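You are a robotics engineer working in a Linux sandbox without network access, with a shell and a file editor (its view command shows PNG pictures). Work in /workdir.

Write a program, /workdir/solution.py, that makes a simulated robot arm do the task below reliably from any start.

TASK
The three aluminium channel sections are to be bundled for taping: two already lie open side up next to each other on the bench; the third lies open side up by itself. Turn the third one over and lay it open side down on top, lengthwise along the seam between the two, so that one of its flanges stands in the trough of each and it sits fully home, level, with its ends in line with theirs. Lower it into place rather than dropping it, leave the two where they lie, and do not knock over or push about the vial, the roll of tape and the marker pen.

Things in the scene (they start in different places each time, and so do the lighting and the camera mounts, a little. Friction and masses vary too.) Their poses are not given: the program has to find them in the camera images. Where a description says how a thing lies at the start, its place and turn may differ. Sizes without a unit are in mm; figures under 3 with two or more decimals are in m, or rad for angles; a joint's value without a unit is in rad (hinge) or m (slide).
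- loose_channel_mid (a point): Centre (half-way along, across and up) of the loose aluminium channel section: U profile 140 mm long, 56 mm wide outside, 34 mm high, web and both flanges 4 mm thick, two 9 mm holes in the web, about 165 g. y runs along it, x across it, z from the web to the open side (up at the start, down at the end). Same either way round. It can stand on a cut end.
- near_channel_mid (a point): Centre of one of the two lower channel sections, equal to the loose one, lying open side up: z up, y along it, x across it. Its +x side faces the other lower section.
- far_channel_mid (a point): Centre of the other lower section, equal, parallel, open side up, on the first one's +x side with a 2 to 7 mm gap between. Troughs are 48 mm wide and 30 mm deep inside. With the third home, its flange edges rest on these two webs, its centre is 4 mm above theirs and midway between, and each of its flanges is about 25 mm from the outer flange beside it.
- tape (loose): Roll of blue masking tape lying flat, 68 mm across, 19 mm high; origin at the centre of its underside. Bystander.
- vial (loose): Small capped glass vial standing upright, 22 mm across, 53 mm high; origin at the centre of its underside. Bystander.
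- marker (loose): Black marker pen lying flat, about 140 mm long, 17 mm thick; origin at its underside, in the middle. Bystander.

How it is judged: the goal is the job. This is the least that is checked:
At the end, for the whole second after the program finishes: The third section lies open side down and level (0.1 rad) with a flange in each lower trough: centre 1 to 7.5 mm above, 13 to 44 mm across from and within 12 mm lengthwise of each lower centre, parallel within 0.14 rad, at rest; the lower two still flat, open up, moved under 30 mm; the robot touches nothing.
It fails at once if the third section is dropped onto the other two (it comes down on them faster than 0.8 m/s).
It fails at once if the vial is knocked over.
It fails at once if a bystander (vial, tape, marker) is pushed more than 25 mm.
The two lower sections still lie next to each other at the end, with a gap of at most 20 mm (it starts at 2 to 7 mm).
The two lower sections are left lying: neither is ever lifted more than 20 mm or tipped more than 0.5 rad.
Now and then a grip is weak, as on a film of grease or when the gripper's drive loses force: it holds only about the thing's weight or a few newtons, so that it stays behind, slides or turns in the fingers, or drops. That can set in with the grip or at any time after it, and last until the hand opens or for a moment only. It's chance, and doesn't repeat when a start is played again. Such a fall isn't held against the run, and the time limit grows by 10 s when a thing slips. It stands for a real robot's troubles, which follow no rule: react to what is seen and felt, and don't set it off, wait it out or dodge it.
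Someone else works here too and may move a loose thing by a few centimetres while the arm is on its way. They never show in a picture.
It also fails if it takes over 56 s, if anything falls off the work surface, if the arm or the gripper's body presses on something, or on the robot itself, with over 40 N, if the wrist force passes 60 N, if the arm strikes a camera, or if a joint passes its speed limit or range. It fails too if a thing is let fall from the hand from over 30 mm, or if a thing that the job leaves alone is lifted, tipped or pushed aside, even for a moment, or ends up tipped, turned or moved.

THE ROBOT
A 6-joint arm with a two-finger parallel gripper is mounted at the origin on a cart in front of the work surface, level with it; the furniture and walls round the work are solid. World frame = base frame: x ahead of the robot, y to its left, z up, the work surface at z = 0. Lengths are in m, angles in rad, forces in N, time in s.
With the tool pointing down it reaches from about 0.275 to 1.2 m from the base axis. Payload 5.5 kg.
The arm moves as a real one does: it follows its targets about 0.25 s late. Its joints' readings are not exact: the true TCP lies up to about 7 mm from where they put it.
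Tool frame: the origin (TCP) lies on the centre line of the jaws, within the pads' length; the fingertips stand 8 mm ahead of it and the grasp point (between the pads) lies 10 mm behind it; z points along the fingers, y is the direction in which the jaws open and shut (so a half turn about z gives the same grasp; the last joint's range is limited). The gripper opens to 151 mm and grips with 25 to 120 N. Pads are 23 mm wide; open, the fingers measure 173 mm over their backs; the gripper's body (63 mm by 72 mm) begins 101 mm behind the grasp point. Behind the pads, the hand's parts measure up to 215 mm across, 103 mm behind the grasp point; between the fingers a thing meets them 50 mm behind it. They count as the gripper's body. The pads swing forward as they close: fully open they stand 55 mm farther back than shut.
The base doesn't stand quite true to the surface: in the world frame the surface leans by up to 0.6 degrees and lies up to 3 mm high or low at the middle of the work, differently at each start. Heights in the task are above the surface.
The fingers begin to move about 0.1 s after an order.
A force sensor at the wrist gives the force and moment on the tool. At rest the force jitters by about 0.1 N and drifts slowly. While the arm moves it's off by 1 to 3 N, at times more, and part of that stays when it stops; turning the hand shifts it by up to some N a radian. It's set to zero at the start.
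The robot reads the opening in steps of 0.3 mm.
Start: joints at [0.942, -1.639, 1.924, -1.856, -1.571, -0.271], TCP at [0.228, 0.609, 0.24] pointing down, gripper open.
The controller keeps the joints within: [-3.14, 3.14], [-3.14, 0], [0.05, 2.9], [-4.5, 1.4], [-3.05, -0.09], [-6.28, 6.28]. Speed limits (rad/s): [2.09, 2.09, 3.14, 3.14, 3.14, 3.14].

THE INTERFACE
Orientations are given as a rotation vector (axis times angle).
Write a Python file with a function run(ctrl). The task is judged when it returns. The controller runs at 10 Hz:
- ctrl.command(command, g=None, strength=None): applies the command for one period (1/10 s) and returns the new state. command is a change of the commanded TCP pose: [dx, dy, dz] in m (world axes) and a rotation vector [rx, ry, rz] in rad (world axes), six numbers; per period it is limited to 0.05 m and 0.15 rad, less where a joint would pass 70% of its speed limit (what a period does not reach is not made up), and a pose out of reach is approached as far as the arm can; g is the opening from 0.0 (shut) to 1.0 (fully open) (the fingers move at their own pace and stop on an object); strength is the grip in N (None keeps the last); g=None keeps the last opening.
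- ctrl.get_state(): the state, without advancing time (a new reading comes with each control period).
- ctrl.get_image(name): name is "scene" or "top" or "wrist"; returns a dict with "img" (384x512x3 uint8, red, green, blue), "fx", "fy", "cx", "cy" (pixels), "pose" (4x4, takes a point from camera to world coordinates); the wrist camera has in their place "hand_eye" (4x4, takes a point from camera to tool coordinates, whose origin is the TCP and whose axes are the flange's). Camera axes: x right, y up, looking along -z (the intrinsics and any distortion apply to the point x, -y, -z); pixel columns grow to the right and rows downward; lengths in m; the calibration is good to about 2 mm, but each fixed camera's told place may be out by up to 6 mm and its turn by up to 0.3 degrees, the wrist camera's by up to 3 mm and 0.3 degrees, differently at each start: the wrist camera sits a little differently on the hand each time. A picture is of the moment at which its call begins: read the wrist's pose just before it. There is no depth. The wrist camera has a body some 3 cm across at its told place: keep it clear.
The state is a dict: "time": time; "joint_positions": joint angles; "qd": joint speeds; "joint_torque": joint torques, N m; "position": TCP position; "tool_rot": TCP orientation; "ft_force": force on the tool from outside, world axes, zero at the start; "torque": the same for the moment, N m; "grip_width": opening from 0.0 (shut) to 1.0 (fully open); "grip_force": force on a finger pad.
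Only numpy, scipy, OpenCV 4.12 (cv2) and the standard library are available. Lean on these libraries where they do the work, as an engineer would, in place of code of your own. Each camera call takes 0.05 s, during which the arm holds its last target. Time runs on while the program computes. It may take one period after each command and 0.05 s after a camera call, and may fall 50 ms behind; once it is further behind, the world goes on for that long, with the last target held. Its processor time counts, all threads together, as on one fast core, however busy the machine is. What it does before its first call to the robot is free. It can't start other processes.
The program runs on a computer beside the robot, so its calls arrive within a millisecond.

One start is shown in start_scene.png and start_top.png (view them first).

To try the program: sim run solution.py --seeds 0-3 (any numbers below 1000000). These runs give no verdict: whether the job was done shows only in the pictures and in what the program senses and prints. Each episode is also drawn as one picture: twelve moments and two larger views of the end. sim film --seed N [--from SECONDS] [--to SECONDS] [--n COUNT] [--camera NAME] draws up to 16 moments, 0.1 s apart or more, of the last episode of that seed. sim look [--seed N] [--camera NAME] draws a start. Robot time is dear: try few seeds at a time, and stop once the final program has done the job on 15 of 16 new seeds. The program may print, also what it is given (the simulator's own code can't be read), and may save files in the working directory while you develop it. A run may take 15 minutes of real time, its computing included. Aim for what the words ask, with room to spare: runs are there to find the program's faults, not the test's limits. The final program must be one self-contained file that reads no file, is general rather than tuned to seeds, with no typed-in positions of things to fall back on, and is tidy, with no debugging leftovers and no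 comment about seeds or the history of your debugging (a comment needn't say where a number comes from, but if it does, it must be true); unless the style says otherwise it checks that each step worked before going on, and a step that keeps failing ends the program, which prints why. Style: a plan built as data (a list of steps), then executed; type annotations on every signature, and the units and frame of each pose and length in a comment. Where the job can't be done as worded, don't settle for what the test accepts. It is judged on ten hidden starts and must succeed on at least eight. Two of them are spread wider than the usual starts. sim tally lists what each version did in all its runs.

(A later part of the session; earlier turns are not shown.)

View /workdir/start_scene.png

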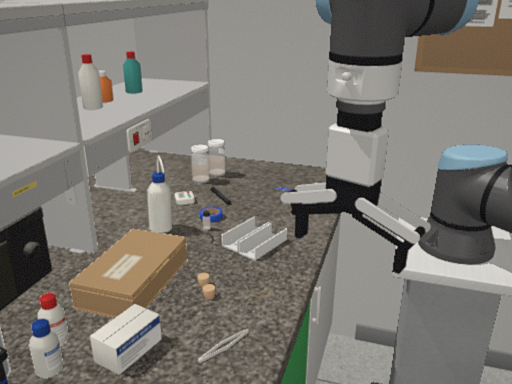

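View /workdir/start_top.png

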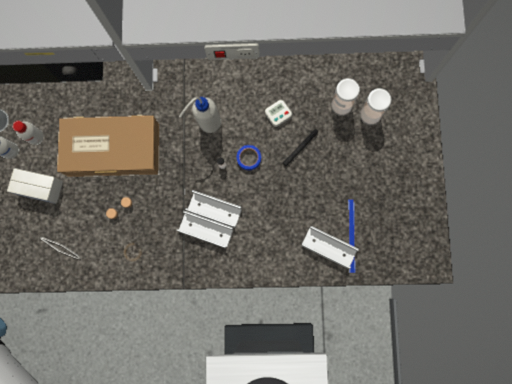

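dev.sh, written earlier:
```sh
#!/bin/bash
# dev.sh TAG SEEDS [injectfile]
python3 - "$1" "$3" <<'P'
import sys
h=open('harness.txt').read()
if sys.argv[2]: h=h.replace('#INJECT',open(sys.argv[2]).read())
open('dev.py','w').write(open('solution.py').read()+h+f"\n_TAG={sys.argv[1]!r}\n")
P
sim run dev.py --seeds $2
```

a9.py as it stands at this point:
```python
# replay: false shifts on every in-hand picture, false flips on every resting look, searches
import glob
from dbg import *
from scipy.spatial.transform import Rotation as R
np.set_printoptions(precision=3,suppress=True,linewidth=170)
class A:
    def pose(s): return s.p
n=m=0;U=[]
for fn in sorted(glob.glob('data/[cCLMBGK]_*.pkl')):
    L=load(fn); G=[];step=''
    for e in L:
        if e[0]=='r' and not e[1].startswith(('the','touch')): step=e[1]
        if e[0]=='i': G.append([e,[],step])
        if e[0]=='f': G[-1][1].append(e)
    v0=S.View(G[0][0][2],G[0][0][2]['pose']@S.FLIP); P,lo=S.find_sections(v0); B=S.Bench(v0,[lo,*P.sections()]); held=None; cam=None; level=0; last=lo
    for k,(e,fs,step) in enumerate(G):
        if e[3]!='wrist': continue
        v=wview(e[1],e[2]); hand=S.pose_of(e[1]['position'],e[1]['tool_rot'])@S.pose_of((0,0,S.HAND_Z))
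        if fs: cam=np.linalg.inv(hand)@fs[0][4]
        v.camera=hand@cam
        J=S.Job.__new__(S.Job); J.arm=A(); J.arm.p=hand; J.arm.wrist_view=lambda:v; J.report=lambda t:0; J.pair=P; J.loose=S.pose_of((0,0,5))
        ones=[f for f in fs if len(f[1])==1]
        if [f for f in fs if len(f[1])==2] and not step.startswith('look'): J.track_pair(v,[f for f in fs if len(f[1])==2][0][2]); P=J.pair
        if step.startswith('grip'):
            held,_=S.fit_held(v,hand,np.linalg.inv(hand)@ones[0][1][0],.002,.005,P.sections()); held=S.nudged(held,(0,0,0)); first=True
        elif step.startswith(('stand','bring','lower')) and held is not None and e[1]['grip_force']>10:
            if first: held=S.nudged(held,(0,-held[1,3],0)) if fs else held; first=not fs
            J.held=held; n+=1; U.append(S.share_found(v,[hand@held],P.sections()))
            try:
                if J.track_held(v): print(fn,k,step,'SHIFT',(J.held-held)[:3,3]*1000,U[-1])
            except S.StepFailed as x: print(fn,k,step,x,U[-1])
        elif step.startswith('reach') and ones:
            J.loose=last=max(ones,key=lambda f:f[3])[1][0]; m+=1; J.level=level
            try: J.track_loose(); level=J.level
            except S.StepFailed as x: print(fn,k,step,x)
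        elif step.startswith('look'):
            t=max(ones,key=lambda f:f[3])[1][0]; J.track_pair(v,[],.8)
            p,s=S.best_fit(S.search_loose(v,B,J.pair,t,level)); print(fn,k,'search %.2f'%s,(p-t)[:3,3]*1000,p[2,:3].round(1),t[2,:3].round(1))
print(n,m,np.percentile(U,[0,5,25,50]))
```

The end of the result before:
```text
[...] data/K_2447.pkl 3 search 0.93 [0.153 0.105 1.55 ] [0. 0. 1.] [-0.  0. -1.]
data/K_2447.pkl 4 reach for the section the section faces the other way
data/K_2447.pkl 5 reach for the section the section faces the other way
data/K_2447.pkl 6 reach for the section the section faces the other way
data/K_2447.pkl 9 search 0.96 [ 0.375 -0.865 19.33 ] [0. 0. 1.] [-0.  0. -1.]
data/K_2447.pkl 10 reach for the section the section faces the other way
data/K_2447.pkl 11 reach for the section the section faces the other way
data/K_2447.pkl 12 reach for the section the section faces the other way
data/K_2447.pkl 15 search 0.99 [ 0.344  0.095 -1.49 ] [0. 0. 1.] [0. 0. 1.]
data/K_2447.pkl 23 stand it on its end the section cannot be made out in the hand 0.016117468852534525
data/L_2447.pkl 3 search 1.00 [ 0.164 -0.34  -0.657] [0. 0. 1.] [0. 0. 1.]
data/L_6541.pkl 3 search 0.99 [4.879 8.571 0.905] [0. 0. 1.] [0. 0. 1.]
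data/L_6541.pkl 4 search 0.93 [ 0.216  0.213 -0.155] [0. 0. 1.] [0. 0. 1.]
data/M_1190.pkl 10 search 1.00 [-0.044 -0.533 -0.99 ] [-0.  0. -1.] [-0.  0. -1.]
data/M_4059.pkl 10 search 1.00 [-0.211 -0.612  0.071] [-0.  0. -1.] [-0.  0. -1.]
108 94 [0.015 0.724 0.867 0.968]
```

```bash
cd /workdir; sed -e "s#data/\[cCLMBGK\]_\*#data/C_[16][30]*#" -e "s#^n=m=0#IM=[];n=m=0#" -e "s#if J.track_held(v): print(#if J.track_held(v): IM+=[overlay(e[2]['img'],v,[hand@h],P.sections(),z=3)[200:1100,400:1100] for h in (held,J.held)]; print(S.share_found(v,[hand@J.held],P.sections()),R.from_matrix((J.held@np.linalg.inv(held))[:3,:3]).as_rotvec(),#" a9.py > a10.py; echo "mosaic(IM[:2]+IM[4:],3)" >> a10.py; python3 a10.py
```

View /workdir/m.png

```text
data/C_1352.pkl 11 search 0.95 [-0.355 -0.603 -1.214] [-0. -0. -1.] [-0. -0. -1.]
0.8933333333333333 [ 0.    -0.072 -0.   ] data/C_1352.pkl 17 lower it home SHIFT [ 6.364 -0.01  -4.156] 0.7274549098196393
0.9008746355685131 [ 0.    -0.071 -0.   ] data/C_1352.pkl 18 lower it home SHIFT [ 6.112 -0.175 -3.559] 0.7344398340248964
0.8605898123324399 [-0.    -0.114 -0.   ] data/C_1352.pkl 19 lower it home SHIFT [ 5.529  0.275 -1.509] 0.7226890756302522
1.0 [ 0.     0.038 -0.   ] data/C_6001.pkl 9 bring it over the seam, open side down SHIFT [-3.26  -0.185  3.674] 0.7647058823529411
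data/C_6001.pkl 11 search 0.86 [-0.002 -0.01   0.909] [-0.  0. -1.] [-0.  0. -1.]
17 12 [0.723 0.727 0.776 0.887]
```

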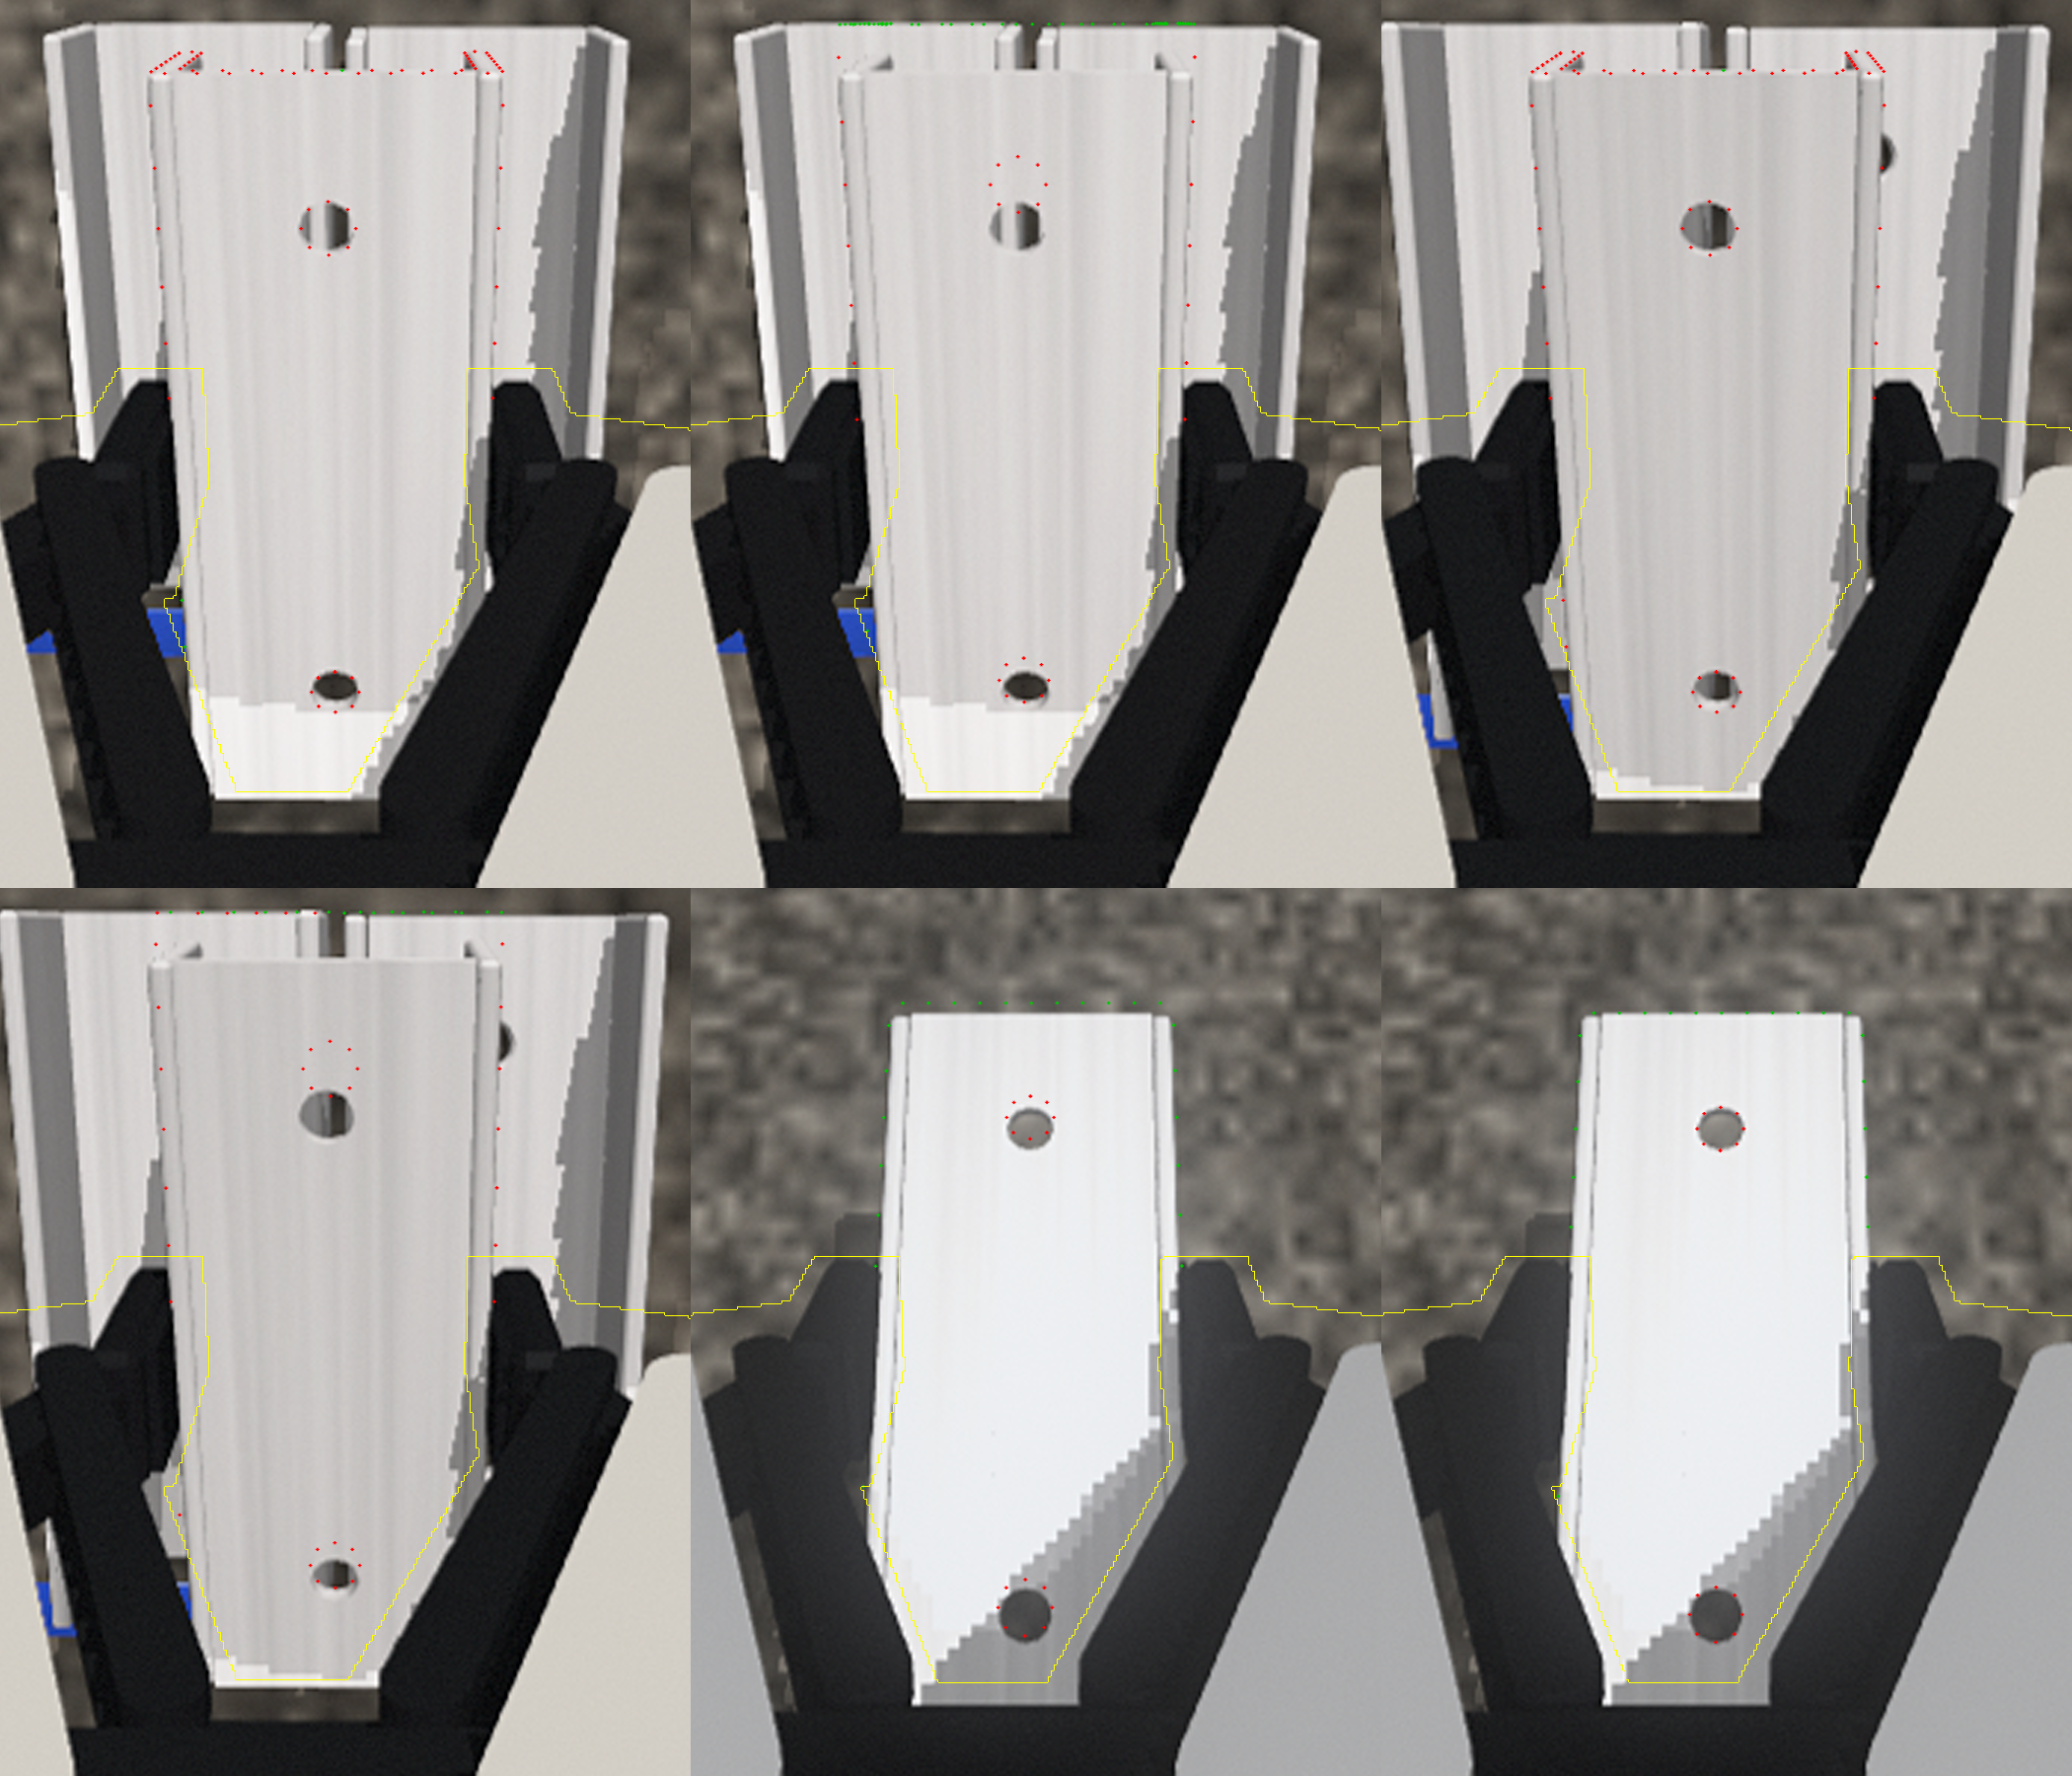

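```bash
cd /workdir && wc -l solution.py && sed -n 1,560p solution.py
```

```bash
cd /workdir && sed -n '561,$p' solution.py | head -c 29000
```

```bash
cd /workdir && sed -n '561,$p' solution.py | tail -c +29001; cat a9.py; cat ed.py; cat dev.sh
```

```text
1155 solution.py
"""Turn the loose channel section over and lay it along the seam of the other two.

The hand cannot turn the section half-way round in one grip, so it makes two quarter
turns about the jaw axis and stands the section on a cut end in between. The plan is a
list of steps, built from what the cameras show. Every step checks its result; after a
failed one the section is looked for again and a new plan is built from how it lies.

Units are m, rad, N and s. Frames:
  world    the robot's base; z up, the bench near z = 0
  section  origin at its centre; x across, y along, z from the web to the open side
  hand     the tool's axes (y: jaw travel, z: along the fingers), with the origin
           between the pads when they hold a section by its flanges
  camera   x right, y down, z ahead
"""
from __future__ import annotations

import itertools
from contextlib import suppress
from dataclasses import dataclass
from functools import partial
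from typing import Any, Callable, Iterable, Iterator, Sequence, TypeVar

import cv2
import numpy as np
from scipy import ndimage
from scipy.optimize import differential_evolution
from scipy.spatial.transform import Rotation

cv2.setNumThreads(1)

Array = np.ndarray
Pose = np.ndarray           # 4x4 transform, m
Hand = np.ndarray           # hand in the world: x, y, z (m), yaw, pitch (rad); jaws level
Box = tuple[Pose, Array]    # pose of the centre, half sizes (m)
Found = TypeVar("Found")

# The section, m.
LENGTH, WIDTH, HEIGHT, WALL = 0.140, 0.056, 0.034, 0.004
HOLE_Y, HOLE_RADIUS = 0.045, 0.0045
GAP_RANGE = (0.002, 0.007)              # between the two lower sections at the start

# The gripper and the arm.
STROKE = 0.151                          # m, full opening
LINK = 0.080                            # m, radius on which the pads swing
HAND_Z = -0.015                         # m, hand origin along the tool's z from the TCP
WRIST_BACK = 0.376                      # m, from the hand origin back to the wrist's centre
SHOULDER_OFFSET = 0.174                 # m, of the wrist's centre from the arm's plane
HAND_BALLS = np.array([                 # centre (hand frame) and radius, m
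    (0.093, 0, -0.2, 0.025),            # camera
    (0, 0, -0.12, 0.04), (0, 0, -0.24, 0.05),                   # body
    (0, 0.066, -0.048, 0.018), (0, -0.066, -0.048, 0.018)])     # knuckles
GRIP_FORCE = 25.0                       # N; the section slides before a bump overloads the wrist
PLAY = (0.032, 0.018, 0.011, 0.007)     # m, openings beyond the gripped width, widest first
MAX_PITCH = np.radians(63)              # of the fingers from the vertical
MAX_LOADED_TURN = 1.7                   # rad of yaw; keeps the last joint within its range

# Motion.
PERIOD = 0.1                            # s
FAST, CARRY, SLOW = 0.45, 0.25, 0.07    # m/s
TURN_RATE, BASE_RATE = 1.25, 1.15       # rad/s, of the hand and of the base joint
CREEP = 0.006                           # m/s, while feeling for the support
FEEL = 0.011                            # m above and below the expected height that is crept through
BUMP_FORCE, TOUCH_FORCE = 14.0, 3.0     # N
CARRY_Z = 0.105                         # m above the bench, centre of a section being turned
LOOK_BACK = 0.055                       # m by which a leaning hand stands back to look
TRAVEL_Z = 0.22                         # m, world, of the empty hand

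# A grid over the arm's reach in front of the base: cell size, and world x and y of each cell (m).
MAP_CELL, MAP_SHAPE = 0.005, (180, 300)
MAP_CELLS = np.moveaxis(np.indices(MAP_SHAPE), 0, -1) * MAP_CELL + (0.2, -0.75)

# Judging the work.
SURE_FIT, GOOD_FIT, FAIR_FIT = 0.8, 0.68, 0.55      # shares of a model's edges found in a picture
HOME_TOLERANCE = (0.008, 0.005, 0.06)   # across, along (m) and skew (rad)
LAST_RETOUCH = 36.0                     # s; any later there is no time to reseat the section
MAX_PLANS = 5


class StepFailed(Exception):
    """A step did not have the result it was meant to have."""


class FacesAway(StepFailed):
    """The section has been found to face the other way than the plan assumes."""


class OutOfSight(Exception):
    """Too little of a model is in the picture to compare the two."""


# ---------------------------------------------------------------------------- geometry

def pose_of(position: Sequence[float] = (0, 0, 0), rotvec: Sequence[float] = (0, 0, 0)) -> Pose:
    """Pose from a position (m) and a rotation vector (rad)."""
    pose = np.eye(4)
    pose[:3, :3] = cv2.Rodrigues(np.array(rotvec, float))[0]
    pose[:3, 3] = position
    return pose


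def apply(pose: Pose, points: Array) -> Array:
    """Points (m) taken from the pose's own frame into the frame it is given in."""
    return points @ pose[:3, :3].T + pose[:3, 3]


def nudged(pose: Pose, shift: Sequence[float], rotvec: Sequence[float] = (0, 0, 0)) -> Pose:
    """The pose shifted (m) and turned about its origin (rad), in the axes it is given in."""
    moved = pose_of(pose[:3, 3] + shift, rotvec)
    moved[:3, :3] = moved[:3, :3] @ pose[:3, :3]
    return moved


def differ(one: Pose, other: Pose, shift: float, turn: float) -> bool:
    """Whether two poses are more than a shift (m) or a turn (rad) apart."""
    change = np.linalg.inv(one) @ other
    return np.linalg.norm(change[:3, 3]) > shift or Rotation.from_matrix(change[:3, :3]).magnitude() > turn


def wrap(angle: float) -> float:
    """The same angle within +-pi."""
    return (angle + np.pi) % (2 * np.pi) - np.pi


FLIP = pose_of(rotvec=(np.pi, 0, 0))
END_FOR_END = pose_of(rotvec=(0, 0, np.pi))
OPEN_UP = pose_of((0, 0, HEIGHT / 2))   # ways to rest on the plane z = 0
OPEN_DOWN = pose_of((0, 0, HEIGHT / 2), (0, np.pi, 0))
ON_FLANGE = pose_of((0, 0, WIDTH / 2), (0, np.pi / 2, 0))
ON_END = pose_of((0, 0, LENGTH / 2), (np.pi / 2, 0, 0))
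CORNERS = np.array(list(itertools.product((-1, 1), repeat=3)))


def hand_pose(hand: Hand) -> Pose:
    """World pose of the hand. A positive pitch puts the wrist camera underneath."""
    return pose_of(hand[:3], (0, 0, hand[3])) @ pose_of(rotvec=(0, hand[4], 0)) @ FLIP


def hand_at(pose: Pose) -> Hand:
    """The level-jawed hand nearest to a world pose."""
    yaw = np.arctan2(pose[0, 1], -pose[1, 1])
    pitch = np.arctan2(-pose[:2, 2] @ (np.cos(yaw), np.sin(yaw)), -pose[2, 2])
    return np.array([*pose[:3, 3], yaw, pitch])


def shifted(hand: Hand, back: float = 0.0, up: float = 0.0) -> Hand:
    """The hand moved up, and back towards the side it leans to (m). An upright hand goes back
    away from the camera's side."""
    reach = back if hand[4] > 0.2 else -back
    return hand + (reach * np.cos(hand[3]), reach * np.sin(hand[3]), up, 0, 0)


def base_angle(wrist: Array) -> Array:
    """The base joint's angle (rad) for world positions (m) of the wrist's centre."""
    radius = np.maximum(np.hypot(wrist[:, 0], wrist[:, 1]), SHOULDER_OFFSET)
    return np.arctan2(wrist[:, 1], wrist[:, 0]) - np.arcsin(SHOULDER_OFFSET / radius)


def section_boxes(pose: Pose) -> list[Box]:
    """Web and flanges of a section."""
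    web = (pose @ pose_of((0, 0, (WALL - HEIGHT) / 2)), np.array([WIDTH, LENGTH, WALL]) / 2)
    return [web] + [(pose @ pose_of((side * (WIDTH - WALL) / 2, 0, 0)),
                     np.array([WALL, LENGTH, HEIGHT]) / 2) for side in (-1, 1)]


def gripper_boxes(tool: Pose, opening: float) -> list[Box]:
    """Body, pads and links at an opening (m), for the TCP's world pose."""
    swing = np.arcsin(opening / 2 / LINK)
    back = LINK * (1 - np.cos(swing))
    boxes = [(tool @ pose_of((0, 0, -0.145)), np.array([0.016, 0.036, 0.022]))]
    for side in (-1, 1):
        pad = pose_of((0, side * (opening / 2 + 0.006), -0.014 - back))
        link = pose_of((0, side * (opening / 4 + 0.024), -0.084 - back / 2), (-side * swing, 0, 0))
        boxes += [(tool @ pad, np.array([0.012, 0.008, 0.022])),
                  (tool @ link, np.array([0.016, 0.018, 0.054]))]
    return boxes


def section_edges() -> tuple[Array, Array]:
    """Points (m) along all edges of a section and their unit tangents, section frame."""
    x, z = WIDTH / 2, HEIGHT / 2
    right = [(x, -z), (x, z), (x - WALL, z), (x - WALL, WALL - z)]
    profile = right + [(-a, b) for a, b in reversed(right)]
    lines = [((a, -LENGTH / 2, b), (a, LENGTH / 2, b), 0.010) for a, b in profile]
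    lines += [((a, y, b), (c, y, d), 0.005) for y in (-LENGTH / 2, LENGTH / 2)
              for (a, b), (c, d) in zip(profile, profile[1:] + profile[:1])]
    points, tangents = [], []
    for start, end, spacing in lines:
        span = np.subtract(end, start)
        count = round(np.linalg.norm(span) / spacing)
        points += [start + span * (i + 0.5) / count for i in range(count)]
        tangents += [span / np.linalg.norm(span)] * count
    for y, level, a in itertools.product((-HOLE_Y, HOLE_Y), (-z, WALL - z), np.arange(8) * np.pi / 4):
        points.append((HOLE_RADIUS * np.cos(a), y + HOLE_RADIUS * np.sin(a), level))
        tangents.append((-np.sin(a), np.cos(a), 0))
    return np.array(points), np.array(tangents)


EDGE_POINTS, EDGE_TANGENTS = section_edges()
ON_HOLE = np.hypot(EDGE_POINTS[:, 0], np.abs(EDGE_POINTS[:, 1]) - HOLE_Y) < 2 * HOLE_RADIUS


def underside(pose: Pose) -> float:
    """World height (m) of a section's lowest corner."""
    return pose[2, 3] - np.abs(pose[2, :3]) @ (WIDTH, LENGTH, HEIGHT) / 2


@dataclass(frozen=True)
class Pair:
    """The two lower sections."""
    pose: Pose      # world; midway between their centres, with their axes
    gap: float      # m
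    stagger: float  # m, by which one lies farther along than the other

    def sections(self) -> list[Pose]:
        """World poses of the two."""
        return [self.pose @ pose_of((side * (WIDTH + self.gap) / 2, side * self.stagger / 2, 0)) for side in (-1, 1)]

    def home(self) -> Pose:
        """World pose of the third section when it is fully home."""
        return self.pose @ pose_of((0, 0, WALL), (0, np.pi, 0))

    def offset(self, third: Pose) -> Array:
        """How far a section's world pose is from home: across, along (m) and skew (rad)."""
        error = np.linalg.inv(self.home()) @ third
        return np.array([error[0, 3], error[1, 3], wrap(2 * np.arctan2(error[1, 0], error[0, 0])) / 2])

    def misfit(self, third: Pose) -> float:
        """The worst of a section's offsets in units of its tolerance; infinite unless it is seated."""
        seated = third[2, 2] < -0.99 and abs(third[2, 3] - self.home()[2, 3]) < 1.5 * FEEL
        return float(np.max(np.abs(self.offset(third)) / HOME_TOLERANCE)) if seated else np.inf

    def is_near(self, section: Pose) -> bool:
        """Whether a section at a world pose may be on or against the pair."""
        return np.linalg.norm(section[:2, 3] - self.pose[:2, 3]) < LENGTH


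# -------------------------------------------------------------------------- perception

class View:
    """A calibrated picture, reduced to what tells aluminium from the brownish bench."""

    def __init__(self, shot: dict[str, Any], camera: Pose, gripper: Sequence[Box] = ()) -> None:
        """`camera` is the camera's world pose, `gripper` the world boxes that block the view."""
        self.camera, self.gripper = camera, list(gripper)
        self.focal = np.array([shot["fx"], shot["fy"]])                 # pixels
        self.centre = np.array([shot["cx"], shot["cy"]])                # pixels
        colour = shot["img"].astype(np.float32)
        self.grey = cv2.cvtColor(colour, cv2.COLOR_RGB2GRAY)
        red, _, blue = cv2.split(cv2.GaussianBlur(colour, (0, 0), 0.7))
        blueness = (blue - red) / ((blue + red) / 2 + 2)
        mean = cv2.blur(self.grey, (7, 7))
        contrast = cv2.blur(np.abs(self.grey - mean), (7, 7)) / (mean + 1)
        speckled = (contrast > 0.04) & (contrast < 0.25) & (mean > 45) & (mean < 170)
        self.bench_grey = float(np.median(mean[speckled]))
        tint = blueness - np.median(blueness[speckled])
        bench = cv2.erode(cv2.blur((speckled & (np.abs(tint) < 0.07)).astype(np.float32), (5, 5)), np.ones((7, 7))) > 0.7
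        glare = cv2.blur(tint * bench, (41, 41)) / (cv2.blur(bench.astype(np.float32), (41, 41)) + 0.02)
        self.tint = tint - glare                                        # 0 on the bench
        metal = np.clip((self.tint - 0.03) / 0.035, 0, 1) * (self.tint < 0.2) * (self.grey > 55)
        self.metal = np.maximum(metal, self.grey > 225).astype(np.float32)
        self.gain = cv2.dilate(self.metal, np.ones((5, 5))) / (cv2.dilate(self.grey, np.ones((5, 5))) + 10)

    def project(self, points: Array) -> Array:
        """Pixels (column, row) of world points (m)."""
        local = (points - self.camera[:3, 3]) @ self.camera[:3, :3]
        return self.centre + self.focal * local[..., :2] / np.maximum(local[..., 2:], 0.01)

    def on_plane(self, pixels: Array, height: float) -> Array:
        """World points (m) at a height (m) that the pixels show."""
        rays = np.c_[(pixels - self.centre) / self.focal, np.ones(len(pixels))] @ self.camera[:3, :3].T
        return self.camera[:3, 3] + rays * (height - self.camera[2, 3]) / np.minimum(rays[:, 2:], -0.05)

    def silhouette(self, boxes: Sequence[Box]) -> Array:
        """Mask of the pixels that world boxes cover."""
        mask = np.zeros(self.grey.shape, np.uint8)
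        for pose, half in boxes:
            outline = (self.project(apply(pose, CORNERS * half)) * 8).astype(np.int32)
            cv2.fillConvexPoly(mask, cv2.convexHull(outline), 1, shift=3)
        return mask

    def sees(self, points: Array, boxes: Sequence[Box]) -> Array:
        """Which world points (m) are in the picture and behind neither a box nor the gripper."""
        pixels = self.project(points)
        seen = np.all((pixels > 3) & (pixels < np.array(self.grey.shape[::-1]) - 4), axis=1)
        for pose, half in [*boxes, *self.gripper]:
            start = pose[:3, :3].T @ (points - pose[:3, 3]).T
            step = pose[:3, :3].T @ (self.camera[:3, 3] - points).T + 1e-12
            core = half[:, None] - 0.0002
            low, high = (-core - start) / step, (core - start) / step
            enter, leave = np.minimum(low, high).max(axis=0), np.maximum(low, high).min(axis=0)
            seen &= (enter > leave) | (leave < 0) | (enter > 1)
        return seen


def sample(image: Array, pixels: Array) -> Array:
    """Values of an image at an (n, m, 2) array of pixels."""
    return cv2.remap(image, pixels.astype(np.float32), None, cv2.INTER_LINEAR,
                     borderMode=cv2.BORDER_REPLICATE)


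class EdgeEvidence:
    """For every visible edge point of some sections: how much the picture looks like
    that edge at each distance along its normal."""
    STEP = 0.5      # pixels between samples

    def __init__(self, view: View, poses: Sequence[Pose], others: Sequence[Pose], reach: float) -> None:
        """`poses` and the `others` that may hide them are world poses; `reach` is in pixels."""
        boxes = [box for pose in [*poses, *others] for box in section_boxes(pose)]
        points = np.vstack([apply(pose, EDGE_POINTS) for pose in poses])
        tangents = np.vstack([EDGE_TANGENTS @ pose[:3, :3].T for pose in poses])
        self.seen = view.sees(points, boxes)
        if self.seen.sum() < 14:
            raise OutOfSight
        self.hole = np.tile(ON_HOLE, len(poses))[self.seen]
        self.pixels = view.project(points[self.seen])
        along = view.project((points + 1e-4 * tangents)[self.seen]) - self.pixels
        along /= np.linalg.norm(along, axis=1, keepdims=True) + 1e-12
        self.normals = along[:, ::-1] * (1, -1)
        self.middle = int(reach / self.STEP) + 4
        offsets = np.arange(-self.middle, self.middle + 1) * self.STEP
        rays = self.pixels[:, None] + offsets[:, None] * self.normals[:, None]
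        grey = sum(sample(view.grey, rays + k * along[:, None]) for k in (-1.5, 0, 1.5)) / 3
        step = np.abs(ndimage.gaussian_filter1d(grey, 1.2, order=1)) * sample(view.gain, rays)
        self.crease = np.sqrt(np.minimum(step * 5, 1.5) + 0.02) - np.sqrt(0.02)
        cover = sample(view.silhouette(boxes).astype(np.float32), rays[:, self.middle + np.array([-4, 4])])
        self.side = np.round(cover[:, 1] - cover[:, 0])     # +-1 on the outline, else 0
        rise = ndimage.gaussian_filter1d(sample(view.metal, rays), 2.5, order=1) * 6.5
        self.outline = rise * self.side[:, None]


def share_found(view: View, poses: Sequence[Pose], others: Sequence[Pose]) -> float:
    """Share of the visible edge points of sections (world poses) with an edge within a pixel.
    Edges within the outline count for less, as shade can wipe them out; a hole that is found counts
    for more. The share is cut down where the sections would cover something that is not metal."""
    try:
        edges = EdgeEvidence(view, poses, others, 2)
    except OutOfSight:
        return 0.0
    near = slice(edges.middle - 2, edges.middle + 3)
    found = ((edges.crease[:, near].max(axis=1) > np.where(edges.side == 0, 0.22, 0.4))
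             | (edges.outline[:, near].max(axis=1) > 0.4))
    inside = view.silhouette([box for pose in poses for box in section_boxes(pose)]) > view.silhouette(view.gripper)
    filled = min(1.0, view.metal[inside].sum() / (0.92 * inside.sum() + 1))
    weights = np.select([edges.hole & found, edges.side == 0], [1.5, 0.4], 1.0)
    return float(np.average(found, weights=weights) * filled ** 2)


def best_fit(fits: Iterable[tuple[Found, float]], enough: float = SURE_FIT) -> tuple[Found, float]:
    """The fit with the greatest share of edges; stops at the first whose share is enough."""
    tried = []
    for found in fits:
        tried.append(found)
        if found[1] >= enough:
            break
    return max(tried, key=lambda found: found[1])


def fit(view: View, model: Callable[[Array], list[Pose]], spread: Sequence[float],
        others: Sequence[Pose]) -> tuple[Array, float]:
    """Parameters, within about `spread` of zero, for which the model's world poses best match
    the picture's edges, and the share of edges found. The search narrows round by round."""
    spread = np.array(spread)
    params = np.zeros(len(spread))

    def pixels_at(values: Array) -> Array:
        return view.project(np.vstack([apply(pose, EDGE_POINTS) for pose in model(values)]))

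    for index, fraction in enumerate(0.5 ** np.arange(7)):
        base = pixels_at(params)
        flow = np.stack([(pixels_at(params + 1e-3 * d) - base) * 1e3 * fraction for d in np.diag(spread)], -1)
        reach = min(float(np.median(np.linalg.norm(flow, axis=(1, 2)))) + 2, 90.0)
        try:
            edges = EdgeEvidence(view, model(params), others, reach)
        except OutOfSight:
            return params, 0.0
        slope = np.einsum("na,nak->nk", edges.normals, flow[edges.seen]) / edges.STEP
        last = reach < 8 and index > 0
        reward = edges.crease * (1 + edges.hole[:, None]) + edges.outline * (0.3 if last else 1.5)
        if not last:
            blur = max(1.0, reach / 7)
            reward = ndimage.gaussian_filter1d(reward, blur) * np.sqrt(blur)
        reward[:, [0, -1]] = 0
        rows = np.arange(len(reward))[:, None] * reward.shape[1]

        def misfit(trials: Array) -> Array:
            columns = np.clip(slope @ trials + edges.middle + 0.5, 0, reward.shape[1] - 1).astype(int)
            return 0.01 * np.sum(trials ** 2, axis=0) * fraction - reward.take(rows + columns).mean(axis=0)

        best = differential_evolution(misfit, [(-1, 1)] * len(spread), x0=np.zeros(len(spread)), seed=index,
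                                      popsize=14, maxiter=22, tol=0, polish=False, recombination=0.9,
                                      vectorized=True, updating="deferred")
        params = params + best.x * spread * fraction
        if last:
            break
    return params, share_found(view, model(params), others)


def fit_resting(view: View, guess: Pose, reach: float, others: Sequence[Pose],
                rise: float = 0.015, tilt: float = 0.0) -> tuple[Pose, float]:
    """World pose of a section within `reach` (m, level), `rise` (m) and `tilt` (rad) of a guess."""
    def model(p: Array) -> list[Pose]:
        return [nudged(guess, p[:3], (p[4], p[5], p[3]) if tilt else (0, 0, p[3]))]

    params, share = fit(view, model, [reach, reach, rise, 10 * reach] + [tilt] * (2 if tilt else 0), others)
    return model(params)[0], share


def fit_pair(view: View, guess: Pair, reach: float, others: Sequence[Pose],
             rise: float = 0.015) -> tuple[Pair, float]:
    """The pair within `reach` (m, level) and `rise` (m) of a guess."""
    def pair_at(p: Array) -> Pair:
        return Pair(nudged(guess.pose, p[:3], (0, 0, p[3])), guess.gap + p[4], guess.stagger + p[5])

    params, share = fit(view, lambda p: pair_at(p).sections(),
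                        [reach, reach, rise, 7 * reach, 0.002, 0.004], others)
    return pair_at(params), share


def fit_held(view: View, hand: Pose, guess: Pose, reach: float, turn: float,
             others: Sequence[Pose]) -> tuple[Pose, float]:
    """Pose in the hand frame of a held section that may have slid by `reach` (m) and turned by
    `turn` (rad) between the pads. `hand` is the hand's world pose."""
    def held_at(p: Array) -> Pose:
        return nudged(guess, p[:3], (0, p[3], 0))

    params, share = fit(view, lambda p: [hand @ held_at(p)], [reach, 0.004, reach, turn], others)
    return held_at(params), share


def metal_patches(view: View, ignore: Array) -> list[Array]:
    """Pixels (column, row) of each patch of metal outside a mask, largest first."""
    mask = cv2.morphologyEx(((view.metal > 0.5) & ~ignore).astype(np.uint8), cv2.MORPH_OPEN, np.ones((3, 3)))
    count, labels, stats, _ = cv2.connectedComponentsWithStats(mask)
    order = sorted(range(1, count), key=lambda i: -stats[i, cv2.CC_STAT_AREA])
    return [np.argwhere(labels == i)[:, ::-1] for i in order if stats[i, cv2.CC_STAT_AREA] > 150]


def footprint(view: View, patch: Array, height: float) -> Pose:
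    """World pose, on z = 0 and with y along the longer side, of the rectangle round a patch
    that is taken to be at a height (m)."""
    outline = view.on_plane(cv2.convexHull(patch.astype(np.int32))[:, 0], height)[:, :2]
    centre, (a, b), angle = cv2.minAreaRect((outline * 1000).astype(np.float32))
    yaw = np.radians(angle) + (np.pi / 2 if a > b else 0)
    return pose_of((centre[0] / 1000, centre[1] / 1000, 0), (0, 0, yaw))


def bright_rectangles(view: View, width: float, taken: Sequence[Pose]) -> Iterator[Pose]:
    """The likeliest world poses of a rectangle of open sections of a width (m) in an overhead
    picture, leaving out the sections at the world poses already taken."""
    shine = view.metal * np.clip(cv2.blur(view.grey, (3, 3)) / view.bench_grey - 0.8, 0, 0.6)
    shine[view.silhouette([box for pose in taken for box in section_boxes(pose)]) > 0] = 0
    shine = sample(shine, view.project(np.dstack([MAP_CELLS, np.full(MAP_SHAPE, HEIGHT / 2)])))
    x, y = np.mgrid[-22:23, -22:23] * MAP_CELL
    yaws, scores = np.arange(24) * np.pi / 24, []
    for yaw in yaws:
        beyond = np.maximum(np.abs(x * np.cos(yaw) + y * np.sin(yaw)) - width / 2,
                            np.abs(y * np.cos(yaw) - x * np.sin(yaw)) - LENGTH / 2)
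        inside, rim = beyond < 0, (beyond > 0.004) & (beyond < 0.016)
        scores.append(cv2.filter2D(shine, -1, inside / inside.sum() - rim / rim.sum()))
    scores = np.array(scores)
    for _ in range(3):
        turn, i, j = np.unravel_index(scores.argmax(), scores.shape)
        yield pose_of((*MAP_CELLS[i, j], 0), (0, 0, yaws[turn])) @ OPEN_UP
        scores[np.arange(turn - 5, turn + 6) % len(yaws), max(i - 10, 0):i + 11, max(j - 10, 0):j + 11] = -1


def find_sections(view: View) -> tuple[Pair, Pose]:
    """The pair and the loose section's world pose in an overhead picture of the start."""
    gap = float(np.mean(GAP_RANGE))
    pair, pair_share = best_fit((fit_pair(view, Pair(guess, gap, 0.0), 0.01, [], rise=0.001)
                                 for guess in bright_rectangles(view, 2 * WIDTH + gap, [])), 0.9)
    loose, share = best_fit((fit_resting(view, guess, 0.008, [], rise=0.001)
                             for guess in bright_rectangles(view, WIDTH, pair.sections())), 0.9)
    if min(pair_share, share) < FAIR_FIT:
        raise StepFailed("the three sections are not to be seen from above")
    return pair, loose


class Bench:
    """Map of the bench top and of what stands on it besides the sections."""
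    SHELF_DEPTH = 0.13                  # m, by which the shelves overhang the visible bench

    def __init__(self, view: View, sections: Sequence[Pose]) -> None:
        """From an overhead picture and the world poses of the sections in it."""
        pixels = view.project(np.dstack([MAP_CELLS, np.zeros(MAP_SHAPE)]))
        tint = cv2.GaussianBlur(view.tint, (0, 0), 1.0)
        known = view.silhouette([box for pose in sections for box in section_boxes(pose)])
        foreign = cv2.morphologyEx((np.abs(tint) > 0.03).astype(np.uint8), cv2.MORPH_OPEN, np.ones((3, 3)))
        foreign[cv2.dilate(known, np.ones((9, 9))) > 0] = 0
        blue = cv2.dilate((tint > 0.3).astype(np.uint8), np.ones((7, 7)))      # tape, which lies low
        foreign, blue = (sample(mask.astype(np.float32), pixels) > 0.3 for mask in (foreign, blue))
        labels, _ = ndimage.label(~foreign & np.all((pixels > 0) & (pixels < view.grey.shape[::-1]), axis=-1))
        bare = labels == np.bincount(labels[labels > 0]).argmax()
        self.front, self.right = np.percentile(MAP_CELLS[bare], 0.5, axis=0)        # m, world x and y
        self.back = np.percentile(MAP_CELLS[bare][:, 0], 99.5) - self.SHELF_DEPTH   # m, world x
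        standing = foreign & ~blue & (MAP_CELLS[..., 0] > self.front + 0.02)
        joined = ndimage.binary_closing(standing, iterations=2)
        bulky = ndimage.binary_propagation(ndimage.binary_erosion(joined, iterations=4), mask=joined)
        # Distances (m) to anything or an edge, to whatever stands up, and to what may be tall.
        self.room, self.to_standing, self.to_bulky = (ndimage.distance_transform_edt(free) * MAP_CELL
                                                      for free in (bare, ~standing, ~bulky))
        self.spots = MAP_CELLS[::5, ::5][self.room[::5, ::5] > 0.06]                # m, world x and y

    def lookup(self, grid: Array, points: Array) -> Array:
        """Values of one of the map's grids under world points (m)."""
        index = np.clip(np.round((points[..., :2] - MAP_CELLS[0, 0]) / MAP_CELL), 0, np.array(MAP_SHAPE) - 1)
        return grid[index[..., 0].astype(int), index[..., 1].astype(int)]


def search_loose(view: View, bench: Bench, pair: Pair, last: Pose, level: float) -> Iterator[tuple[Pose, float]]:
    """Fits of the loose section, however it has come to rest on the bench (at the world height
    `level`, m) or on the pair; those nearest to its last known world pose come first."""
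    lower = pair.sections()
    ignore = view.silhouette([*view.gripper, *section_boxes(lower[0]), *section_boxes(lower[1])])
    top = np.array([(x, y, level) for x in (bench.front + 0.005, bench.back) for y in (bench.right + 0.005, 0.6)])
    on_bench = view.silhouette([(pose_of(top.mean(axis=0)), np.ptp(top, axis=0) / 2)])
    patches = metal_patches(view, (cv2.dilate(ignore, np.ones((7, 7))) > 0) | (on_bench == 0))

    def on_the_bench(patch: Array) -> tuple[Pose, float]:
        guesses = [pose_of((0, 0, level)) @ footprint(view, patch, level + rest[2, 3])
                   @ pose_of(rotvec=(0, 0, 2 * np.pi * i / turns)) @ rest
                   for rest, turns in ((OPEN_UP, 1), (OPEN_DOWN, 1), (ON_FLANGE, 2), (ON_END, 8)) for i in range(turns)]
        found = best_fit((fit_resting(view, guess, 0.025, lower, rise=0.004) for guess in guesses), 1)
        return found if found[1] > 0.9 else best_fit([found, fit_resting(view, found[0], 0.02, lower, rise=0.003)], 1)

    def on_the_pair() -> tuple[Pose, float]:
        home = pair.home()
        guesses = [home]
        for patch in patches:           # an end that sticks out tells where the rest lies
            points = view.on_plane(patch, home[2, 3] + HEIGHT / 2)[:, :2] - home[:2, 3]
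            middle = points.mean(axis=0)
            if np.linalg.norm(points, axis=1).min() < 0.11 and len(guesses) < 5:
                for axis in (home[:2, 1] * np.sign(home[:2, 1] @ middle), middle / np.linalg.norm(middle)):
                    centre = middle + axis * (np.max((points - middle) @ axis) - LENGTH / 2)
                    turn = np.arctan2(axis[1], axis[0]) - np.arctan2(home[1, 1], home[0, 1])
                    guesses.append(nudged(home, (*centre, 0), (0, 0, turn)))
        pose, _ = best_fit((fit_resting(view, nudged(guess, (0, 0, z)), 0.012, lower, rise=0.003, tilt=tilt)
                            for z, tilt in ((0, 0.02), (HEIGHT - WALL, 0.1)) for guess in guesses), 0.9)
        return fit_resting(view, pose, 0.005, lower, rise=0.002, tilt=0.02)

    def distance(patch: Array) -> float:
        return float(np.linalg.norm(view.on_plane(patch, level)[:, :2] - last[:2, 3], axis=1).mean())

    attempts = [partial(on_the_bench, patch) for patch in sorted(patches, key=distance) if len(patch) > 400][:2]
    attempts.insert(0 if pair.is_near(last) else 1, on_the_pair)
    return (attempt() for attempt in attempts)


# ---------------------------------------------------------------------------- planning

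@dataclass(frozen=True)
class Grip:
    """A way to hold the section."""
    held: Pose      # the section in the hand frame
    width: float    # m, between the pads
    cost: float     # for holding it away from its centre of mass


def all_grips() -> list[Grip]:
    """Grips about the middle from either face, at either end, and over one flange's edge."""
```

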